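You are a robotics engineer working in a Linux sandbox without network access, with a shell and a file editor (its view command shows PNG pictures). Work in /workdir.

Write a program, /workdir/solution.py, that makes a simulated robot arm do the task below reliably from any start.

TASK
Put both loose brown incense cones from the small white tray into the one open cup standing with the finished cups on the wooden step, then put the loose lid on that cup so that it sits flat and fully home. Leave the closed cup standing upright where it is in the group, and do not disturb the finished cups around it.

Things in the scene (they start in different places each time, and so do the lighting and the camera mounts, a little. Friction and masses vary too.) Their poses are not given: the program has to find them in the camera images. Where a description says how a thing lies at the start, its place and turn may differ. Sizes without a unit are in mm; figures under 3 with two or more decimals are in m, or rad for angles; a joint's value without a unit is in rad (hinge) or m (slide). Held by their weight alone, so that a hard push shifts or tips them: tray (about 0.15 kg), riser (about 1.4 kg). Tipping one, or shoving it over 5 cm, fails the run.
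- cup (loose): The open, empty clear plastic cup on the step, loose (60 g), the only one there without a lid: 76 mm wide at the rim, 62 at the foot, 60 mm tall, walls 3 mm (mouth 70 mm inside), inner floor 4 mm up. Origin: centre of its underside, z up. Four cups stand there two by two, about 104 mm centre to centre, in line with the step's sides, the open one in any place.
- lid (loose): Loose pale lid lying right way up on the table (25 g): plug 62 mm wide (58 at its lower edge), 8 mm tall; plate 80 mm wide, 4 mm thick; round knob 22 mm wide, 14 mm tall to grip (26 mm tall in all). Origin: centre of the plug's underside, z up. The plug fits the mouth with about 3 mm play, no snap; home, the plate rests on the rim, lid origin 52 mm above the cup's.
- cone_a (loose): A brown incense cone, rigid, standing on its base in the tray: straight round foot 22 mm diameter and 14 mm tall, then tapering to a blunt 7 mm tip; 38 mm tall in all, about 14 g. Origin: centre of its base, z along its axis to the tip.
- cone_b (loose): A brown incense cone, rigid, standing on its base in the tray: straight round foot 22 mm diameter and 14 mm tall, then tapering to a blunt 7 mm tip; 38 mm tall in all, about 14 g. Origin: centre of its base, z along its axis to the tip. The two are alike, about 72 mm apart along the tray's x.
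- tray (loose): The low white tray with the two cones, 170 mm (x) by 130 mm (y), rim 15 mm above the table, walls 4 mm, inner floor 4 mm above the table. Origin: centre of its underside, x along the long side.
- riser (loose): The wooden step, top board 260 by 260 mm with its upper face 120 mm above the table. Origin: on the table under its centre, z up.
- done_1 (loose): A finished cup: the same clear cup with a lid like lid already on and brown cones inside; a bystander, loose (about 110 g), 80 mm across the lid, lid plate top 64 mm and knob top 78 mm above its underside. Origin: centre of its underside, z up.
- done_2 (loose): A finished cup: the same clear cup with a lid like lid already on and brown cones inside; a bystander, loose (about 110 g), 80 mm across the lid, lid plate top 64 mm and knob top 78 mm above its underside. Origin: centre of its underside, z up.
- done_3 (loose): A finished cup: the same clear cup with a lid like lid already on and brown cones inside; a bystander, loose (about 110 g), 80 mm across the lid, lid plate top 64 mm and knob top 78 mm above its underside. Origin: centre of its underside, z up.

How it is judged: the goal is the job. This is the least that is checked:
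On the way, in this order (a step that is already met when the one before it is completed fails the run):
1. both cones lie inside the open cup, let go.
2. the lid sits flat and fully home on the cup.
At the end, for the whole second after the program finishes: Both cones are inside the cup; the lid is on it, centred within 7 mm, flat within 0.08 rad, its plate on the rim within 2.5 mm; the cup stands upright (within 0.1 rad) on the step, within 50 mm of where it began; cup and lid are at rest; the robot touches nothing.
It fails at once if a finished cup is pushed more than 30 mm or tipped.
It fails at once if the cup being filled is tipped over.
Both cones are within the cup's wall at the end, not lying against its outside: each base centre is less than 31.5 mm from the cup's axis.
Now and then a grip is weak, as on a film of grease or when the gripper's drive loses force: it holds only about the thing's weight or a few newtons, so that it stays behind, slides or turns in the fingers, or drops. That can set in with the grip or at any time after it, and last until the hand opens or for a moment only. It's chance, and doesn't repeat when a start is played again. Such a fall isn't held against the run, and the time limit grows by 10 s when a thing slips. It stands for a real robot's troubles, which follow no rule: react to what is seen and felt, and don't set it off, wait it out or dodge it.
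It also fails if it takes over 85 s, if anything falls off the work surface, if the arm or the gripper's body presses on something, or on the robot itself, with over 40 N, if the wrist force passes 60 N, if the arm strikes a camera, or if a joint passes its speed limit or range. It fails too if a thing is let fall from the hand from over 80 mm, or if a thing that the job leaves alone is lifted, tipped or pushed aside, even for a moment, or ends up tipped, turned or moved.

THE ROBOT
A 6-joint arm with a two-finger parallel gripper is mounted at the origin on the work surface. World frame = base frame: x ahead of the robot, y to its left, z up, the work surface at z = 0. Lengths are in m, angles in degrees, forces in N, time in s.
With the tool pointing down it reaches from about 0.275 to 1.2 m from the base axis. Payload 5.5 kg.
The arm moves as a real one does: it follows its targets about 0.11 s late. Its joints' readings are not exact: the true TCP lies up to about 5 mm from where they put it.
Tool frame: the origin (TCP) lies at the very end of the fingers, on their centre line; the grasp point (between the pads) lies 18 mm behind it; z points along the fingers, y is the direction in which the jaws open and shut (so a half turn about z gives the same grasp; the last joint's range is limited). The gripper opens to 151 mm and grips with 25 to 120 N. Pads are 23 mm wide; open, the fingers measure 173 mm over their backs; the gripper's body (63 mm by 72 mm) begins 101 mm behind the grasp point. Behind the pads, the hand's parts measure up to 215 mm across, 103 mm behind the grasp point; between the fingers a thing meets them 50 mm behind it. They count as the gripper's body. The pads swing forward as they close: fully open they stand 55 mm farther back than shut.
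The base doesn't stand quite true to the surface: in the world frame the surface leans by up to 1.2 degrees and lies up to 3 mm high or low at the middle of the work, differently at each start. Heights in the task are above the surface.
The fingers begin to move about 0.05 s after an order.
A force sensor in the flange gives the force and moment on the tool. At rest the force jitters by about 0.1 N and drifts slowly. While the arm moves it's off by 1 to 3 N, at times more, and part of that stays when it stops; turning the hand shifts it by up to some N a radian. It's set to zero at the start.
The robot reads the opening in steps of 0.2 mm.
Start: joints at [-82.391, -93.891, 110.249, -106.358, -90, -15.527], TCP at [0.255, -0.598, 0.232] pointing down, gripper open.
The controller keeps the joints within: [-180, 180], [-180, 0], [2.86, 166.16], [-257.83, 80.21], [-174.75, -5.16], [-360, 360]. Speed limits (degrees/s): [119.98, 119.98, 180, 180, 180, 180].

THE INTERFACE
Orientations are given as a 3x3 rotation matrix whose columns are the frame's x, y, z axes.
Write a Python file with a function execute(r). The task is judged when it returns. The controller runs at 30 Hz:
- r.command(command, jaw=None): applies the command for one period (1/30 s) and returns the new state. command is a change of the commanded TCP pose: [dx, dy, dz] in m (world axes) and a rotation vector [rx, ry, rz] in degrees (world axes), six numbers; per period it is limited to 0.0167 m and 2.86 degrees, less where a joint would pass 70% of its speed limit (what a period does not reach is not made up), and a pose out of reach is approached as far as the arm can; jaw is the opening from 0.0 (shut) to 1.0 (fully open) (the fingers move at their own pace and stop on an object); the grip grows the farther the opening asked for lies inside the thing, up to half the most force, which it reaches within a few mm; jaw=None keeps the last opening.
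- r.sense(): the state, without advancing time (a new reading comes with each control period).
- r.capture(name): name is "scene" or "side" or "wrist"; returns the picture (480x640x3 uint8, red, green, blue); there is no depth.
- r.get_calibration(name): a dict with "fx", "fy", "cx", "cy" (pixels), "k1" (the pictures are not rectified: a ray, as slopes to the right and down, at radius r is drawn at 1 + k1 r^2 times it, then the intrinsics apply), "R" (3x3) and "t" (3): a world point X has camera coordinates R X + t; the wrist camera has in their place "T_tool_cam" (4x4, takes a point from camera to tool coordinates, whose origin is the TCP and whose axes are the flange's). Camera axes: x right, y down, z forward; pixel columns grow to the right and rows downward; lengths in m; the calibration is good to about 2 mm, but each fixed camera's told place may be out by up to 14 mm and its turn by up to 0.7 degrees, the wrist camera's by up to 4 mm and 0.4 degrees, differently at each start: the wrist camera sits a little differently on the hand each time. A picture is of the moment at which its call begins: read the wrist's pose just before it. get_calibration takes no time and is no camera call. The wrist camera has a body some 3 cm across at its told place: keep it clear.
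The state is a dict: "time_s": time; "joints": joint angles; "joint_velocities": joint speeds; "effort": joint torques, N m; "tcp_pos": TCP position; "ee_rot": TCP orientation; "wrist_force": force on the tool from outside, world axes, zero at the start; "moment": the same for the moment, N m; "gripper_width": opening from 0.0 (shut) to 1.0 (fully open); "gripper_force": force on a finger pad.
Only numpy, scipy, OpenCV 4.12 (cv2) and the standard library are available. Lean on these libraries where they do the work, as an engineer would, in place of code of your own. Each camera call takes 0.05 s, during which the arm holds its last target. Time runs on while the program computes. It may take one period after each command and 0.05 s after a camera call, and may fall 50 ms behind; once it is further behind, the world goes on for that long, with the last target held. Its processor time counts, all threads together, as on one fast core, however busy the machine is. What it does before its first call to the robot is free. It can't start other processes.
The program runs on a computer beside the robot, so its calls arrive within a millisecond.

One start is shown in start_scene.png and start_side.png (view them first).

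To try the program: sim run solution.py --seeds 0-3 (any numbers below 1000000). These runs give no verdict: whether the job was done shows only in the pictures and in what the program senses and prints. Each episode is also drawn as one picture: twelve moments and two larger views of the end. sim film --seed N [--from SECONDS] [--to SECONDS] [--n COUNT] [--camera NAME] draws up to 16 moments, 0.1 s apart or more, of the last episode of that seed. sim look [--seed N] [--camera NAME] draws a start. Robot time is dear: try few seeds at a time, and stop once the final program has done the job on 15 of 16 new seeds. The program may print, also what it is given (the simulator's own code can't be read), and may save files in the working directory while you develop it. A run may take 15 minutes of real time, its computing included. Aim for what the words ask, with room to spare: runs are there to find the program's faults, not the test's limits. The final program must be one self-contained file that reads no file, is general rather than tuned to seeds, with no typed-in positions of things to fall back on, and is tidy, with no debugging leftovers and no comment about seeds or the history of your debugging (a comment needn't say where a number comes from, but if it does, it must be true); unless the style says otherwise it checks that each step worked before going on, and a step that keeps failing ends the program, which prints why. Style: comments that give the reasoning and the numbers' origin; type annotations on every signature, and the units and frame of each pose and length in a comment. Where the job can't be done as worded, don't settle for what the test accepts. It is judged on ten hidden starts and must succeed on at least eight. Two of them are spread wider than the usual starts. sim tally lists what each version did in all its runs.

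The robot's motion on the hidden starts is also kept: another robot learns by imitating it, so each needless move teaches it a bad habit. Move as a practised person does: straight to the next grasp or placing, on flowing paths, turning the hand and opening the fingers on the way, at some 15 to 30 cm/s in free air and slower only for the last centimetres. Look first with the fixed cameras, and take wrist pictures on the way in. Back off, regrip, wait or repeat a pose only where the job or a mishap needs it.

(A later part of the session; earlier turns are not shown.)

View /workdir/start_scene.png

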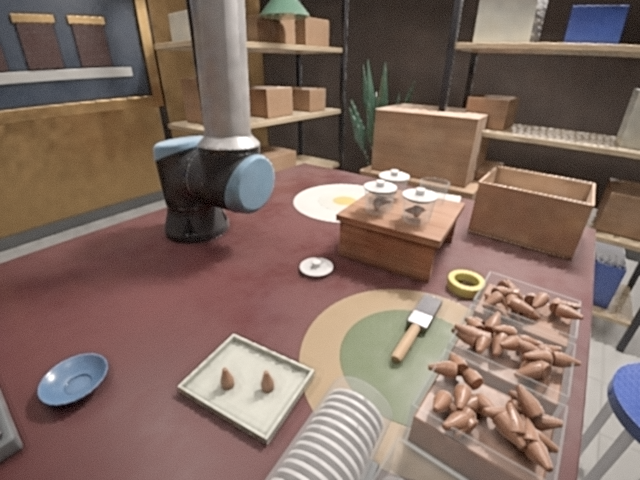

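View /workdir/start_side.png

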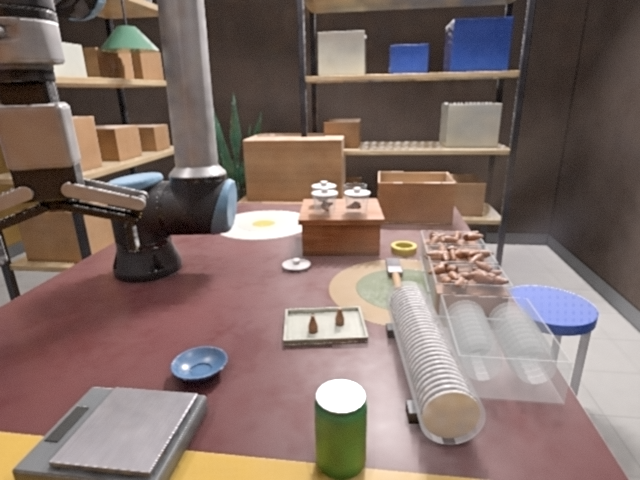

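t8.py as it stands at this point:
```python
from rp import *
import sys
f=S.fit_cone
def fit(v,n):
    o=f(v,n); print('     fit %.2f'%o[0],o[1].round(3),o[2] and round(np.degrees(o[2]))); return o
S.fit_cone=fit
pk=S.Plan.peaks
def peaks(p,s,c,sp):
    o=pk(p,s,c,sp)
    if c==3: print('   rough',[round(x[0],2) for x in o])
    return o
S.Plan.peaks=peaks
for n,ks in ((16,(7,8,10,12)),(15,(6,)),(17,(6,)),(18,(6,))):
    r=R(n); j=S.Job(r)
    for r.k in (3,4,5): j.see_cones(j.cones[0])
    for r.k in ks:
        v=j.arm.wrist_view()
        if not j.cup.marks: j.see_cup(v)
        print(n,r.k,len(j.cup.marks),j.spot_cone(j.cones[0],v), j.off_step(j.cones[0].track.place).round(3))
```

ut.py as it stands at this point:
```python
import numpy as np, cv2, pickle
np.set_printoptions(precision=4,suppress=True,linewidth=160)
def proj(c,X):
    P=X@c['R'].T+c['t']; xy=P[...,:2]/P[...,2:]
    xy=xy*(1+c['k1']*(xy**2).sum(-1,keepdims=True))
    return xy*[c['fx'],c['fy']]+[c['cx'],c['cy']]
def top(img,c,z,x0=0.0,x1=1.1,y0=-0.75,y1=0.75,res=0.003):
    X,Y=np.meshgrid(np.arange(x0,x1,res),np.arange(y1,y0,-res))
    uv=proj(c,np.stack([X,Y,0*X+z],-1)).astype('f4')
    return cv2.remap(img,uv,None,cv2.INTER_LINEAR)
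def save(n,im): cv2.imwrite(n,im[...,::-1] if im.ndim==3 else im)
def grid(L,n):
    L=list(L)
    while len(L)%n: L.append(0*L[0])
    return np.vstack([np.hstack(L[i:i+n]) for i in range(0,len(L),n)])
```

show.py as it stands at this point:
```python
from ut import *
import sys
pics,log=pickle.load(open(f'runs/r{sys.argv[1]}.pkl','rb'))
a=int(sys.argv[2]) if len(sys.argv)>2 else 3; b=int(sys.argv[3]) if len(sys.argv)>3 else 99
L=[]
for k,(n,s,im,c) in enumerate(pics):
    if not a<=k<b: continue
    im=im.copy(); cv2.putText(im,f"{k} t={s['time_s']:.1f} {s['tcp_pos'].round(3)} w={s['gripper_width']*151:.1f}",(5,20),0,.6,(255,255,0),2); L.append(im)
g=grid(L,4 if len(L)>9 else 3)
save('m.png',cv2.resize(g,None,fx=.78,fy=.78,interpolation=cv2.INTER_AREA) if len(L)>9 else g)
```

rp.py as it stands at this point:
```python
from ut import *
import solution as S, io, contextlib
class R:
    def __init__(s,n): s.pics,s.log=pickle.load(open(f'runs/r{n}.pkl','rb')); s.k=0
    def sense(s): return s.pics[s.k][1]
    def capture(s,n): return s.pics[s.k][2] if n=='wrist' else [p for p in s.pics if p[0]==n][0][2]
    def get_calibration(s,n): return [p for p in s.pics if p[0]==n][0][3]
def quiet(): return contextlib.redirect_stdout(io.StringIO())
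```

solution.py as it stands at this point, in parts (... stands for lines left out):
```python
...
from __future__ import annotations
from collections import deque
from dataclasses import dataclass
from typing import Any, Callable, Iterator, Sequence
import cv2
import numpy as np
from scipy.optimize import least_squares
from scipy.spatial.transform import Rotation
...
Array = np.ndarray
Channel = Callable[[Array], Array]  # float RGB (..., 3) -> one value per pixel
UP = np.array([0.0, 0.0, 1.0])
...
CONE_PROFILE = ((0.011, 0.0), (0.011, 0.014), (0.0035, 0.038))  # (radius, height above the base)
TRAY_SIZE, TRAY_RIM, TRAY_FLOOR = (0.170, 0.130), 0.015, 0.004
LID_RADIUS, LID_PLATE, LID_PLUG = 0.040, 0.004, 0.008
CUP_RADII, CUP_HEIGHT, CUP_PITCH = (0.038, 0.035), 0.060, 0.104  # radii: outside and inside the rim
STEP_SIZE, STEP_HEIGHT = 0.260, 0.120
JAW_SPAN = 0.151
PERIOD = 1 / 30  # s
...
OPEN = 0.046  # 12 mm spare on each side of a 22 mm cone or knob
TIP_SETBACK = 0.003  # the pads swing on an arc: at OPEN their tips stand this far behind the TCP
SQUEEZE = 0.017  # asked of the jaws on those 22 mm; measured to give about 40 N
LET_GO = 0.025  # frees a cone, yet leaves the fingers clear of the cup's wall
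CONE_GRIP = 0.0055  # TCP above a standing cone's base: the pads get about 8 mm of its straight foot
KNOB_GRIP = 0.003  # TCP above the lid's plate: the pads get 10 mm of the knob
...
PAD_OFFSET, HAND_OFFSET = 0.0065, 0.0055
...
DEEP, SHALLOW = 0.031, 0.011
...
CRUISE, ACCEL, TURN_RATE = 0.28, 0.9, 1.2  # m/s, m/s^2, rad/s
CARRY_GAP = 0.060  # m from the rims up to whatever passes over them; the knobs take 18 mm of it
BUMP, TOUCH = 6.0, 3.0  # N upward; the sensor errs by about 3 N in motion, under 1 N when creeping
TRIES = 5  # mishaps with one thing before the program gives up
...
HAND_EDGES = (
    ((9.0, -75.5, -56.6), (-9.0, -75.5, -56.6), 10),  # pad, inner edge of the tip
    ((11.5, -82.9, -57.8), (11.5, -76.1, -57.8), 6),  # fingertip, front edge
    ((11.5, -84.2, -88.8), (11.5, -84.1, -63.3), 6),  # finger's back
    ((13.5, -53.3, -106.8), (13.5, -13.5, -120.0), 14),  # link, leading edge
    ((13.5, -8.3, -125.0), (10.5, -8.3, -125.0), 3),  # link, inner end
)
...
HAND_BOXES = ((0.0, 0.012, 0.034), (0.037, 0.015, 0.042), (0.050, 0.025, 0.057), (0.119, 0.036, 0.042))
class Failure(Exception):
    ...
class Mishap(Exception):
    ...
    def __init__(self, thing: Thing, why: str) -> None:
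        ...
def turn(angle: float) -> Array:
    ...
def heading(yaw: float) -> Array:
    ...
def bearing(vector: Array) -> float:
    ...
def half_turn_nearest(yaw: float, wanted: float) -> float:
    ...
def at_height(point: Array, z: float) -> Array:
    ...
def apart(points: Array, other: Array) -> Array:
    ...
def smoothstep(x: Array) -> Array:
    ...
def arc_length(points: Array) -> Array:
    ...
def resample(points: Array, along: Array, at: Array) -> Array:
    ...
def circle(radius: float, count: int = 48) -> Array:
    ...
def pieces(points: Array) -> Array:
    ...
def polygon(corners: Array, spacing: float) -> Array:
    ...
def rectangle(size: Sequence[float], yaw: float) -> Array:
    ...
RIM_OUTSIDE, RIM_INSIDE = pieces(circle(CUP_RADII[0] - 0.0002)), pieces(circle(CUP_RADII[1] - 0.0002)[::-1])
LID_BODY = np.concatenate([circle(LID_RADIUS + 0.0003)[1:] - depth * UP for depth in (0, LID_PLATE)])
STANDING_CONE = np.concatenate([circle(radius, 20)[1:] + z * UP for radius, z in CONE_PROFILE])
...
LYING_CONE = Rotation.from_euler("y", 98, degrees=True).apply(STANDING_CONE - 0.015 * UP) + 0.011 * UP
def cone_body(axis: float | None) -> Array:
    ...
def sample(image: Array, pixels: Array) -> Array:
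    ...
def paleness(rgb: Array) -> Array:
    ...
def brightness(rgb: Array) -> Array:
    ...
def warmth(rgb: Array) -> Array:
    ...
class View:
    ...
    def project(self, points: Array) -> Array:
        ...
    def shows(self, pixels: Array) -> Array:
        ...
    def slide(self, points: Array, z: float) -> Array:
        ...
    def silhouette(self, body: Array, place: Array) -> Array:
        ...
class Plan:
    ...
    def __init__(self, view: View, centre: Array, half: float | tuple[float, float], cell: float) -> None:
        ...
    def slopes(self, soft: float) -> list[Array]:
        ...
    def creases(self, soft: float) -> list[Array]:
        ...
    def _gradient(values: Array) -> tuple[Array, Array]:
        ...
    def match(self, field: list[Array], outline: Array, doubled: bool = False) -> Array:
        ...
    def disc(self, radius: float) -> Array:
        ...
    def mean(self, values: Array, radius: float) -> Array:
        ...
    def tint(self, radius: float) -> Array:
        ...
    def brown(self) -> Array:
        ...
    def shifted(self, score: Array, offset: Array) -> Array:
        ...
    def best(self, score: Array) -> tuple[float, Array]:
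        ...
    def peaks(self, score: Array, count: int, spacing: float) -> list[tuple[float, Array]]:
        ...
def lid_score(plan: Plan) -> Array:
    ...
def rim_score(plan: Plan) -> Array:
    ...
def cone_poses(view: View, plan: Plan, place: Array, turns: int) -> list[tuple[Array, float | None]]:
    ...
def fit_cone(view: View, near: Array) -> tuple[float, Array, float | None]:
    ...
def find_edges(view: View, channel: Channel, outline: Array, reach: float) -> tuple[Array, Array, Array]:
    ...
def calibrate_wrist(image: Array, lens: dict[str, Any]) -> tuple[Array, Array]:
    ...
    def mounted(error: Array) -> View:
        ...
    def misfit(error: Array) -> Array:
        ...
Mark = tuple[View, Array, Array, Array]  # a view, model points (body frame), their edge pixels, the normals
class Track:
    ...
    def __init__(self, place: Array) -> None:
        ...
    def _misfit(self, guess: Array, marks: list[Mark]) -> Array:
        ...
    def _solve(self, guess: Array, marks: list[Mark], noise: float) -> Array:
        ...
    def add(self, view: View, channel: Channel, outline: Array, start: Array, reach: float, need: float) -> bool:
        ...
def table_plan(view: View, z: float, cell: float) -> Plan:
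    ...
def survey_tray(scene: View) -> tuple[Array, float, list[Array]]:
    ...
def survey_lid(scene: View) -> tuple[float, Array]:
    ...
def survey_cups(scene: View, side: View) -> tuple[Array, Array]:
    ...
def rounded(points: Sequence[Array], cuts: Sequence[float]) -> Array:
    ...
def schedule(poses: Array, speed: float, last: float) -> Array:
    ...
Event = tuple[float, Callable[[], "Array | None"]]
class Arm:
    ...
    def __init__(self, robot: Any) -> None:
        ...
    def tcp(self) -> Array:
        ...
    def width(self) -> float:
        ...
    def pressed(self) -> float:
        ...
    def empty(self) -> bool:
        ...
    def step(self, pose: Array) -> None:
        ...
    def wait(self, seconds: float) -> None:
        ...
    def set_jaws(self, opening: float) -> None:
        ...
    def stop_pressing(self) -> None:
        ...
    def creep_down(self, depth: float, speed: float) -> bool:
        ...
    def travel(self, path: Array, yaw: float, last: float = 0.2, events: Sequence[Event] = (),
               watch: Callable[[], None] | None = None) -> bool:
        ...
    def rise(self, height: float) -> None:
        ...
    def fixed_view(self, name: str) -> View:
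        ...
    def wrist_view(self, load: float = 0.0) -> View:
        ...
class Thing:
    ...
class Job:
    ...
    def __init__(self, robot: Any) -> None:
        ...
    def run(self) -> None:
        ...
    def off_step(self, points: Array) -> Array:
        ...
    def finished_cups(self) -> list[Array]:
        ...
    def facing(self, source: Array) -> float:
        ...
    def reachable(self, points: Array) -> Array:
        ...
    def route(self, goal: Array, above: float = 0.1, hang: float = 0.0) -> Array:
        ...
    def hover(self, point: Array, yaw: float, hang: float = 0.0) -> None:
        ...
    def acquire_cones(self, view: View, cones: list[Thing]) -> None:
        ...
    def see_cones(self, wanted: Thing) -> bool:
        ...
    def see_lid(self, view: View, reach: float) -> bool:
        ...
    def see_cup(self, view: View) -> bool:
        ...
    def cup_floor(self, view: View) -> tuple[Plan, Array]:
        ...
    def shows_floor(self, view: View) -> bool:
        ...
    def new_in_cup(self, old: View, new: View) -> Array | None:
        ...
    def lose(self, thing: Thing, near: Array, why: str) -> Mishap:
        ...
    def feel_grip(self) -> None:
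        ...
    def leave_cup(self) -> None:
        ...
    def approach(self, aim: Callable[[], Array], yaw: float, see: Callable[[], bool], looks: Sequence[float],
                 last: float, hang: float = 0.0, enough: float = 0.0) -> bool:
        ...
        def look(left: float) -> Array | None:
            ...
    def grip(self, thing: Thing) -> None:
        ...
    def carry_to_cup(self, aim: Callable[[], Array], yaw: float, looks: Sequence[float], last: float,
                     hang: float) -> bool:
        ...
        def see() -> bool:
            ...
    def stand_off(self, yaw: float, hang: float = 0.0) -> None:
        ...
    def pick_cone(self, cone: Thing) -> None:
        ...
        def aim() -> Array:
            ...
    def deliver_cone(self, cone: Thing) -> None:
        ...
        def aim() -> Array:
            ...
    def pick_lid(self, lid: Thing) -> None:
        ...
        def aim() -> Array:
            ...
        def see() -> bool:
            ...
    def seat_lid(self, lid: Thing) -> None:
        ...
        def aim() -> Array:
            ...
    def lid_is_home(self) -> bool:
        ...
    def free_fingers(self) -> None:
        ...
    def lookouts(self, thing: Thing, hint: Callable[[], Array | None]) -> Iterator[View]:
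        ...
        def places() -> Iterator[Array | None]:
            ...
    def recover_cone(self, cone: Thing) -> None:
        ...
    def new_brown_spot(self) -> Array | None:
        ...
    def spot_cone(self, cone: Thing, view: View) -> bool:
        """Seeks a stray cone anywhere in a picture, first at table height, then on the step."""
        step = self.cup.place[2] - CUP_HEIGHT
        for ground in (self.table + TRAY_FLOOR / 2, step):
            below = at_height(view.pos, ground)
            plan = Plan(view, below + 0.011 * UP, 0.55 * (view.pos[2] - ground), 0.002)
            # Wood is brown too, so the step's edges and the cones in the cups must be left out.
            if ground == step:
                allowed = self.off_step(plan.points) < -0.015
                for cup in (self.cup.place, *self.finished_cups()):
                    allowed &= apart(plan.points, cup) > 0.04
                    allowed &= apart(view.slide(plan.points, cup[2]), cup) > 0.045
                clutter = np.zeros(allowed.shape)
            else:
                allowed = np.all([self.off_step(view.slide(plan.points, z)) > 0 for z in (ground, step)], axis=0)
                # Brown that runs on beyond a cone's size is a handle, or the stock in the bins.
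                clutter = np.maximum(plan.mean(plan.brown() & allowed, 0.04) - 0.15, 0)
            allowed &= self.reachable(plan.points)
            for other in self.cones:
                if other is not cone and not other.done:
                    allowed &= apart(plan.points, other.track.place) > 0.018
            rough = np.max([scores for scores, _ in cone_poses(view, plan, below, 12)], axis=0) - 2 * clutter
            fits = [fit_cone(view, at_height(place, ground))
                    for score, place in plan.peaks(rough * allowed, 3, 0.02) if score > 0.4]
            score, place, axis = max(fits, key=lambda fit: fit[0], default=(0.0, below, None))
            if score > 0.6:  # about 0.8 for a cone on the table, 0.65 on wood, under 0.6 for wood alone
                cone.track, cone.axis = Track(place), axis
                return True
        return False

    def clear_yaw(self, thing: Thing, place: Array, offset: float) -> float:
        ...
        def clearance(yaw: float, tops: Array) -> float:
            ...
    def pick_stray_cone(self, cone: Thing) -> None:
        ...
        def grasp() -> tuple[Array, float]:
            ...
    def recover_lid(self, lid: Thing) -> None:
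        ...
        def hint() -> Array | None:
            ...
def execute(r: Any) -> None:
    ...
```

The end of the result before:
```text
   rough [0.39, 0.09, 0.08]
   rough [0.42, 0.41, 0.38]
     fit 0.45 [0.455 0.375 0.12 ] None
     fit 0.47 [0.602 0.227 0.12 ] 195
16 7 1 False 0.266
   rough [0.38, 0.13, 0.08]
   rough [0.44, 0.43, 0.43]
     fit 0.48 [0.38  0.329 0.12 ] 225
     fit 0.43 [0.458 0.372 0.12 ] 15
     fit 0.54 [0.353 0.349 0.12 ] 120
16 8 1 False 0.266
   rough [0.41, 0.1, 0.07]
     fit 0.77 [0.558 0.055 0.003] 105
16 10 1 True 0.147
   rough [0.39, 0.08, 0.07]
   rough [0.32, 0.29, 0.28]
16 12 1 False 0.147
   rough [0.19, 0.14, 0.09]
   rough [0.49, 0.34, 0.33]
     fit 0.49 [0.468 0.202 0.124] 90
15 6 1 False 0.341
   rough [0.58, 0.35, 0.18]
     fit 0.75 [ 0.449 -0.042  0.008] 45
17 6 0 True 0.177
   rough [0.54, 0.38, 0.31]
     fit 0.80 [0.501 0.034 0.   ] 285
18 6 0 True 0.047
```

```bash
cd /workdir; python3 - <<'E'
s=open('solution.py').read()
i=s.index("            rough = np.max(["); j=s.index("            if score > 0.6:")
s=s[:i]+'''            rough = np.max([scores for scores, _ in cone_poses(view, plan, below, 12)], axis=0) - 2 * clutter
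            fits = [(0.0, below, None)]
            for score, peak in plan.peaks(rough * allowed, 3, 0.02):
                if score > 0.25:  # the coarse map gives a lying cone only about 0.4
                    score, place, axis = fit_cone(view, at_height(peak, ground))
                    fits.append((score - 2 * clutter[apart(plan.points, peak) < 0.001].mean(), place, axis))
            score, place, axis = max(fits, key=lambda fit: fit[0])
'''+s[j:]
open('solution.py','w').write(s)
E
python3 t8.py | grep -v rough; echo '{"drop":{"cone 1":[0.0,0.35],"cone 2":[0.93,1.05],"lid":[0.0,0.5]}}' > cfg.json; sim run dev.py --seeds 13-16 | cut -c1-200
```

```text
     fit 0.73 [0.559 0.058 0.003] 105
     fit 0.45 [0.455 0.375 0.12 ] None
     fit 0.47 [0.602 0.227 0.12 ] 195
     fit 0.35 [0.589 0.303 0.12 ] 195
16 7 1 False 0.266
     fit 0.72 [0.558 0.059 0.003] 105
     fit 0.48 [0.38  0.329 0.12 ] 225
     fit 0.43 [0.458 0.372 0.12 ] 15
     fit 0.54 [0.353 0.349 0.12 ] 120
16 8 1 False 0.266
     fit 0.77 [0.558 0.055 0.003] 105
     fit 0.31 [0.473 0.245 0.12 ] 210
     fit 0.33 [0.498 0.254 0.12 ] 210
16 10 1 False 0.266
     fit 0.72 [0.559 0.056 0.003] 105
     fit 0.33 [0.476 0.265 0.12 ] 15
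     fit 0.38 [0.479 0.285 0.12 ] 195
     fit 0.38 [0.464 0.294 0.12 ] 270
16 12 1 False 0.266
     fit 0.49 [0.468 0.202 0.124] 90
     fit 0.37 [0.552 0.201 0.124] 330
     fit 0.35 [0.507 0.183 0.124] 180
15 6 1 False 0.341
     fit 0.75 [ 0.449 -0.042  0.008] 45
     fit 0.45 [0.331 0.197 0.008] 345
17 6 0 True 0.177
     fit 0.80 [0.501 0.034 0.   ] 285
     fit 0.52 [0.409 0.128 0.   ] 345
     fit 0.42 [0.437 0.099 0.   ] 135
18 6 0 True 0.047
seed 13: ran (38.14 s, 0.29 s of it while the program computed)
  peaks (forces smoothed over 0.04 s; joint_speed as a share of its limit): {'wrist_N': 23.39, 'joint_speed': 0.42}
  printed:
      INJECT cone 1 [ 0.512 -0.014  0.2  ] from cup 0.278
    4.9 s, cone 1: it slipped from the fingers
      fit_cone 0.78 [ 0.53  -0.02   0.001] 330
      fit_cone 0.32 [0.541 0.077 0.001] 180
      fit_cone 0.81 [ 0.532 -0.019  0.001] 330
      creep True 12.8
      INJECT cone 2 [0.514 0.245 0.246] from cup 0.024
    22.5 s, cone 2: it slipped from the fingers
      new_in_cup 0.34
      INJECT lid [ 0.477 -0.115  0.199] from cup 0.386
    29.5 s, lid: it slipped from the fingers
      home? off 273.8 dz -175.7
      creep True 6.5
      home? off 0.7 dz -0.9
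    Done: both cones are in the cup and the lid is home.
    rec 21
seed 14: ran (35.21 s, 0.31 s of it while the program computed)
  peaks (forces smoothed over 0.04 s; joint_speed as a share of its limit): {'wrist_N': 12.47, 'joint_speed': 0.37}
  printed:
      add warmth False [495.8 -22.4   2.8] 2
      INJECT cone 1 [0.513 0.022 0.147] from cup 0.287
    4.8 s, cone 1: it slipped from the fingers
      fit_cone 0.73 [0.515 0.054 0.004] 270
      fit_cone 0.75 [0.514 0.055 0.004] 270
      creep True 15.7
      new_in_cup 0.15
      INJECT cone 2 [0.531 0.268 0.234] from cup 0.016
    20.8 s, cone 2: it slipped from the fingers
      new_in_cup 0.22
      INJECT lid [ 0.584 -0.154  0.127] from cup 0.439
    26.7 s, lid: it slipped from the fingers
      home? off 414.1 dz -169.8
      creep True 1.2
      home? off 0.7 dz 0.1
    Done: both cones are in the cup and the lid is home.
    rec 19
seed 15: ran (30.57 s, 0.23 s of it while the program computed)
  peaks (forces smoothed over 0.04 s; joint_speed as a share of its limit): {'wrist_N': 8.87, 'joint_speed': 0.45}
  printed:
      INJECT cone 1 [ 0.458 -0.162  0.086] from cup 0.418
    4.1 s, cone 1: it slipped from the fingers
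      fit_cone 0.83 [ 0.504 -0.115  0.   ] 90
      fit_cone 0.39 [0.617 0.139 0.   ] 150
      fit_cone 0.89 [ 0.505 -0.115  0.   ] 90
      creep True 1.3
      INJECT cone 2 [0.51  0.22  0.236] from cup 0.012
    18.9 s, cone 2: it slipped from the fingers
      new_in_cup 0.16
    23.4 s, lid: it slipped from the fingers
      home? off 325.9 dz -179.2
    24.9 s, lid: it is not where it was expected
      home? off 325.9 dz -179.2
    26.4 s, lid: it is not where it was expected
      home? off 325.9 dz -179.3
    27.8 s, lid: it is not where it was expected
      home? off 325.9 dz -179.3
    29.2 s, lid: it is not where it was expected
    Stopped: 5 tries went wrong, the last with lid: it is not where it was expected.
    rec 22
seed 16: ran (34.02 s, 0.3 s of it while the program computed)
  peaks (forces smoothed over 0.04 s; joint_speed as a share of its limit): {'wrist_N': 9.11, 'joint_speed': 0.37}
  printed:
      INJECT cone 1 [ 0.425 -0.285  0.085] from cup 0.615
    3.7 s, cone 1: it slipped from the fingers
      fit_cone 0.80 [ 0.434 -0.236  0.008] 195
      fit_cone 0.83 [ 0.435 -0.235  0.008] 195
      creep True -0.4
      new_in_cup 0.25
      INJECT cone 2 [0.552 0.327 0.214] from cup 0.006
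    20.1 s, cone 2: it slipped from the fingers
      new_in_cup 0.32
      INJECT lid [0.566 0.081 0.214] from cup 0.249
    25.5 s, lid: it slipped from the fingers
      home? off 368.4 dz -168.6
      creep True 0.9
      home? off 0.8 dz 0.2
    Done: both cones are in the cup and the lid is home.
    rec 20
seed 13 drawn, picture: /workdir/pics/film_40_13.png
seed 14 drawn, picture: /workdir/pics/film_40_14.png
seed 15 drawn, picture: /workdir/pics/film_40_15.png
seed 16 drawn, picture: /workdir/pics/film_40_16.png
4 run
```

```bash
cd /workdir; python3 -c "
from ut import *
pics,log=pickle.load(open('runs/r22.pkl','rb'));print(len(pics))"; python3 show.py 22 7 23; python3 - <<'E'
from rp import *
r=R(16); j=S.Job(r); r.k=10; v=j.arm.wrist_view(); p=S.Plan(v,np.array([.558,.055,.014]),.12,.001)
h=cv2.cvtColor(p.rgb,cv2.COLOR_RGB2HSV)
save('a.png',cv2.resize(np.hstack([p.rgb.astype('u1'),np.dstack([p.brown()*255]*3).astype('u1'),np.dstack([np.clip(((h[...,0]+20)%360)*4,0,255)]*3).astype('u1')]),None,fx=2,fy=2))
E
```

View /workdir/m.png

View /workdir/a.png

```text
26
```

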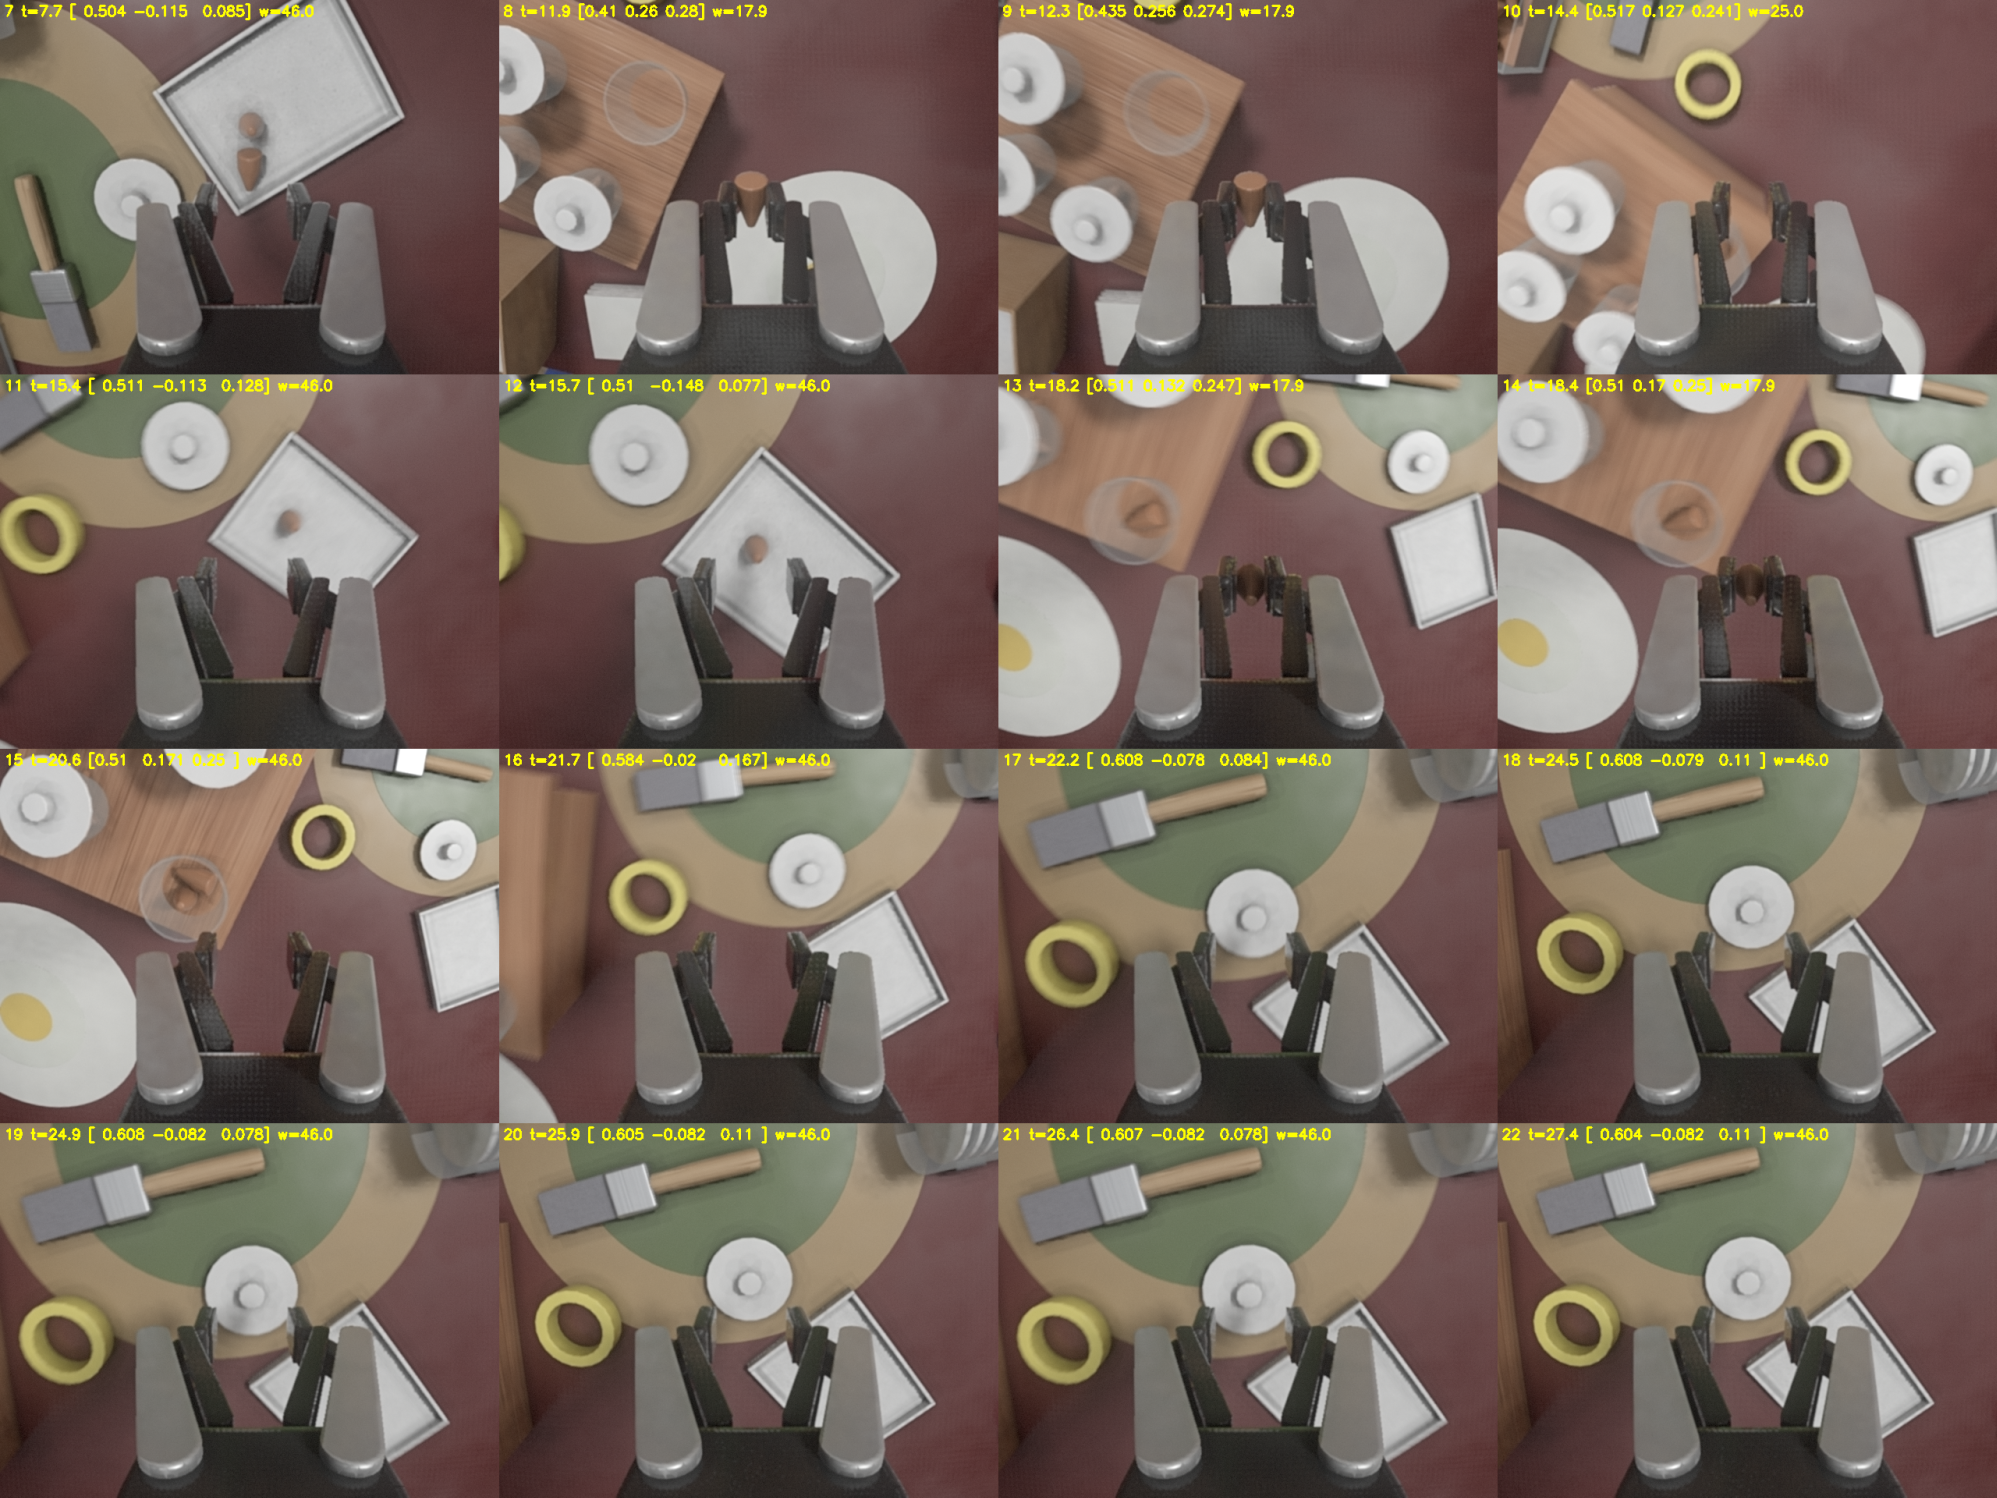

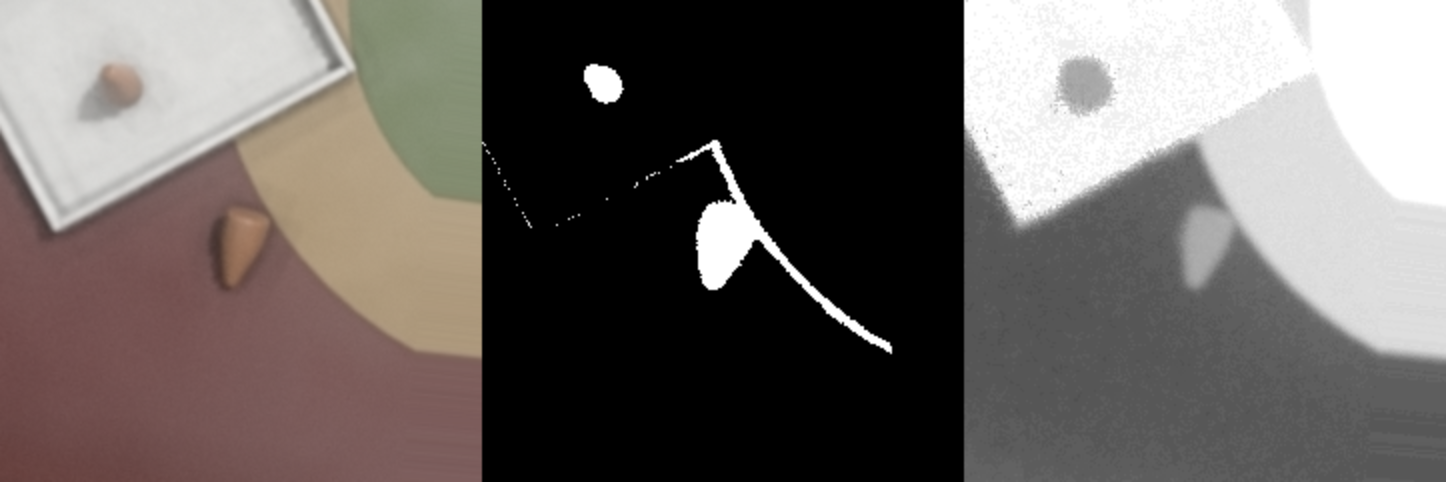

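```bash
cd /workdir; python3 - <<'E'
from rp import *
r=R(22); j=S.Job(r)
for r.k in (3,4,5): j.see_cones(j.cones[0])
print(j.table,j.lid.track.place)
for r.k in (8,9,13,14): print(j.see_cup(j.arm.wrist_view(.024)),j.cup.place*1e3)
for r.k in (16,17): print(j.see_lid(j.arm.wrist_view(),.07),j.lid.track.place*1e3)
L=[]
for r.k in (16,17,18,19):
    j.lid.track=S.Track(np.array([.608,-.08,.012])); v=j.arm.wrist_view(); print(r.k,j.see_lid(v,.03),j.lid.track.place*1e3)
    _,pts,e,l=j.lid.track.marks[-1]; c=v.project(j.lid.track.place).astype(int)-80
    im=cv2.resize(v.image[c[1]:c[1]+160,c[0]:c[0]+160],None,fx=3,fy=3,interpolation=cv2.INTER_CUBIC)
    for q in e: cv2.circle(im,tuple(np.rint((q-c)*3+1).astype(int)),1,(255,0,0),-1)
    L.append(im)
save('m.png',np.hstack(L))
for c,jw,s in r.log:
    if 22.6<s['time_s']<23.5: print(round(s['time_s'],2),s['tcp_pos']*1e3,s['wrist_force'].round(1),round(s['gripper_width']*151,1),round(s['gripper_force']))
E
```

View /workdir/m.png

```text
-0.0016973312393378042 [ 0.61  -0.087  0.012]
True [514.1962 230.414  184.9522]
True [515.5549 230.2097 183.2683]
True [514.7414 229.7053 186.4019]
True [514.5369 230.2338 186.0489]
True [609.4911 -82.617   16.3175]
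True [608.6352 -82.0183  13.1241]
16 True [609.4937 -82.61    16.2687]
17 True [607.8035 -81.8313   9.6653]
18 True [607.3183 -82.2435  10.9796]
19 True [607.186  -82.2143   8.8633]
22.63 [608.4971 -81.964   26.2308] [-2.8 -1.1 -0.2] 46.0 0
22.67 [608.4949 -81.9646  23.9663] [-2.9 -0.6 -0. ] 46.0 0
22.7 [608.505  -81.9684  21.9449] [-2.8 -0.4 -0.1] 46.0 0
22.73 [608.5    -81.9665  20.1614] [-2.9 -0.3 -0.6] 46.0 0
22.77 [608.49   -81.962   18.6576] [-2.8  0.1  0. ] 46.0 0
22.8 [608.4709 -81.9547  17.4893] [-2.7  0.3 -0.3] 44.5 0
22.83 [608.4318 -81.9414  16.7337] [-2.7  0.1  0.1] 39.6 0
22.87 [608.4381 -81.9393  16.341 ] [-3.  -0.1  0.2] 34.3 0
22.9 [608.4796 -81.9583  16.1729] [-2.7 -0.2  0.5] 29.0 0
22.93 [608.5206 -81.9685  16.1029] [-2.7 -0.1  0.7] 23.7 0
22.97 [608.6357 -82.0435  16.1767] [-6.   0.7 17.4] 19.0 28
23.0 [609.0117 -82.194   16.4904] [-3.5  0.2  6.7] 18.1 36
23.03 [609.0204 -82.2034  16.505 ] [-3.8  0.2  7.1] 18.1 37
23.07 [609.0254 -82.1987  16.5109] [-3.6  0.1  6.6] 18.1 37
23.1 [608.9696 -82.167   16.6026] [-2.5 -0.4  0.5] 18.1 36
23.13 [608.7173 -82.0576  16.8361] [-3.  -0.2 -0.4] 18.1 36
23.17 [608.5141 -81.9668  17.5654] [-2.7 -0.2 -1.4] 18.1 36
23.2 [608.3486 -81.871   19.0644] [-2.6  0.1 -1.6] 18.1 36
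23.23 [608.2257 -81.745   21.4759] [-3.1  0.1 -2.2] 20.6 9
23.27 [608.1314 -81.6039  24.8653] [-2.6 -0.4 -2.6] 21.5 4
23.3 [608.0391 -81.3759  29.2574] [-3.4  0.1 -3.4] 21.7 2
23.33 [607.9188 -80.9368  34.6374] [-3.1 -0.4 -2.5] 21.9 0
23.37 [607.7174 -80.1846  40.9775] [-2.8 -0.  -2.2] 20.4 0
23.4 [607.4239 -79.0246  48.2396] [-2.3 -0.6 -2.1] 17.0 0
23.43 [607.0137 -77.3763  56.2098] [-3.6 -0.3 -0.5] 17.0 0
23.47 [606.87   -75.7036  63.7206] [-1.3  1.2  4.4] 18.6 0
```

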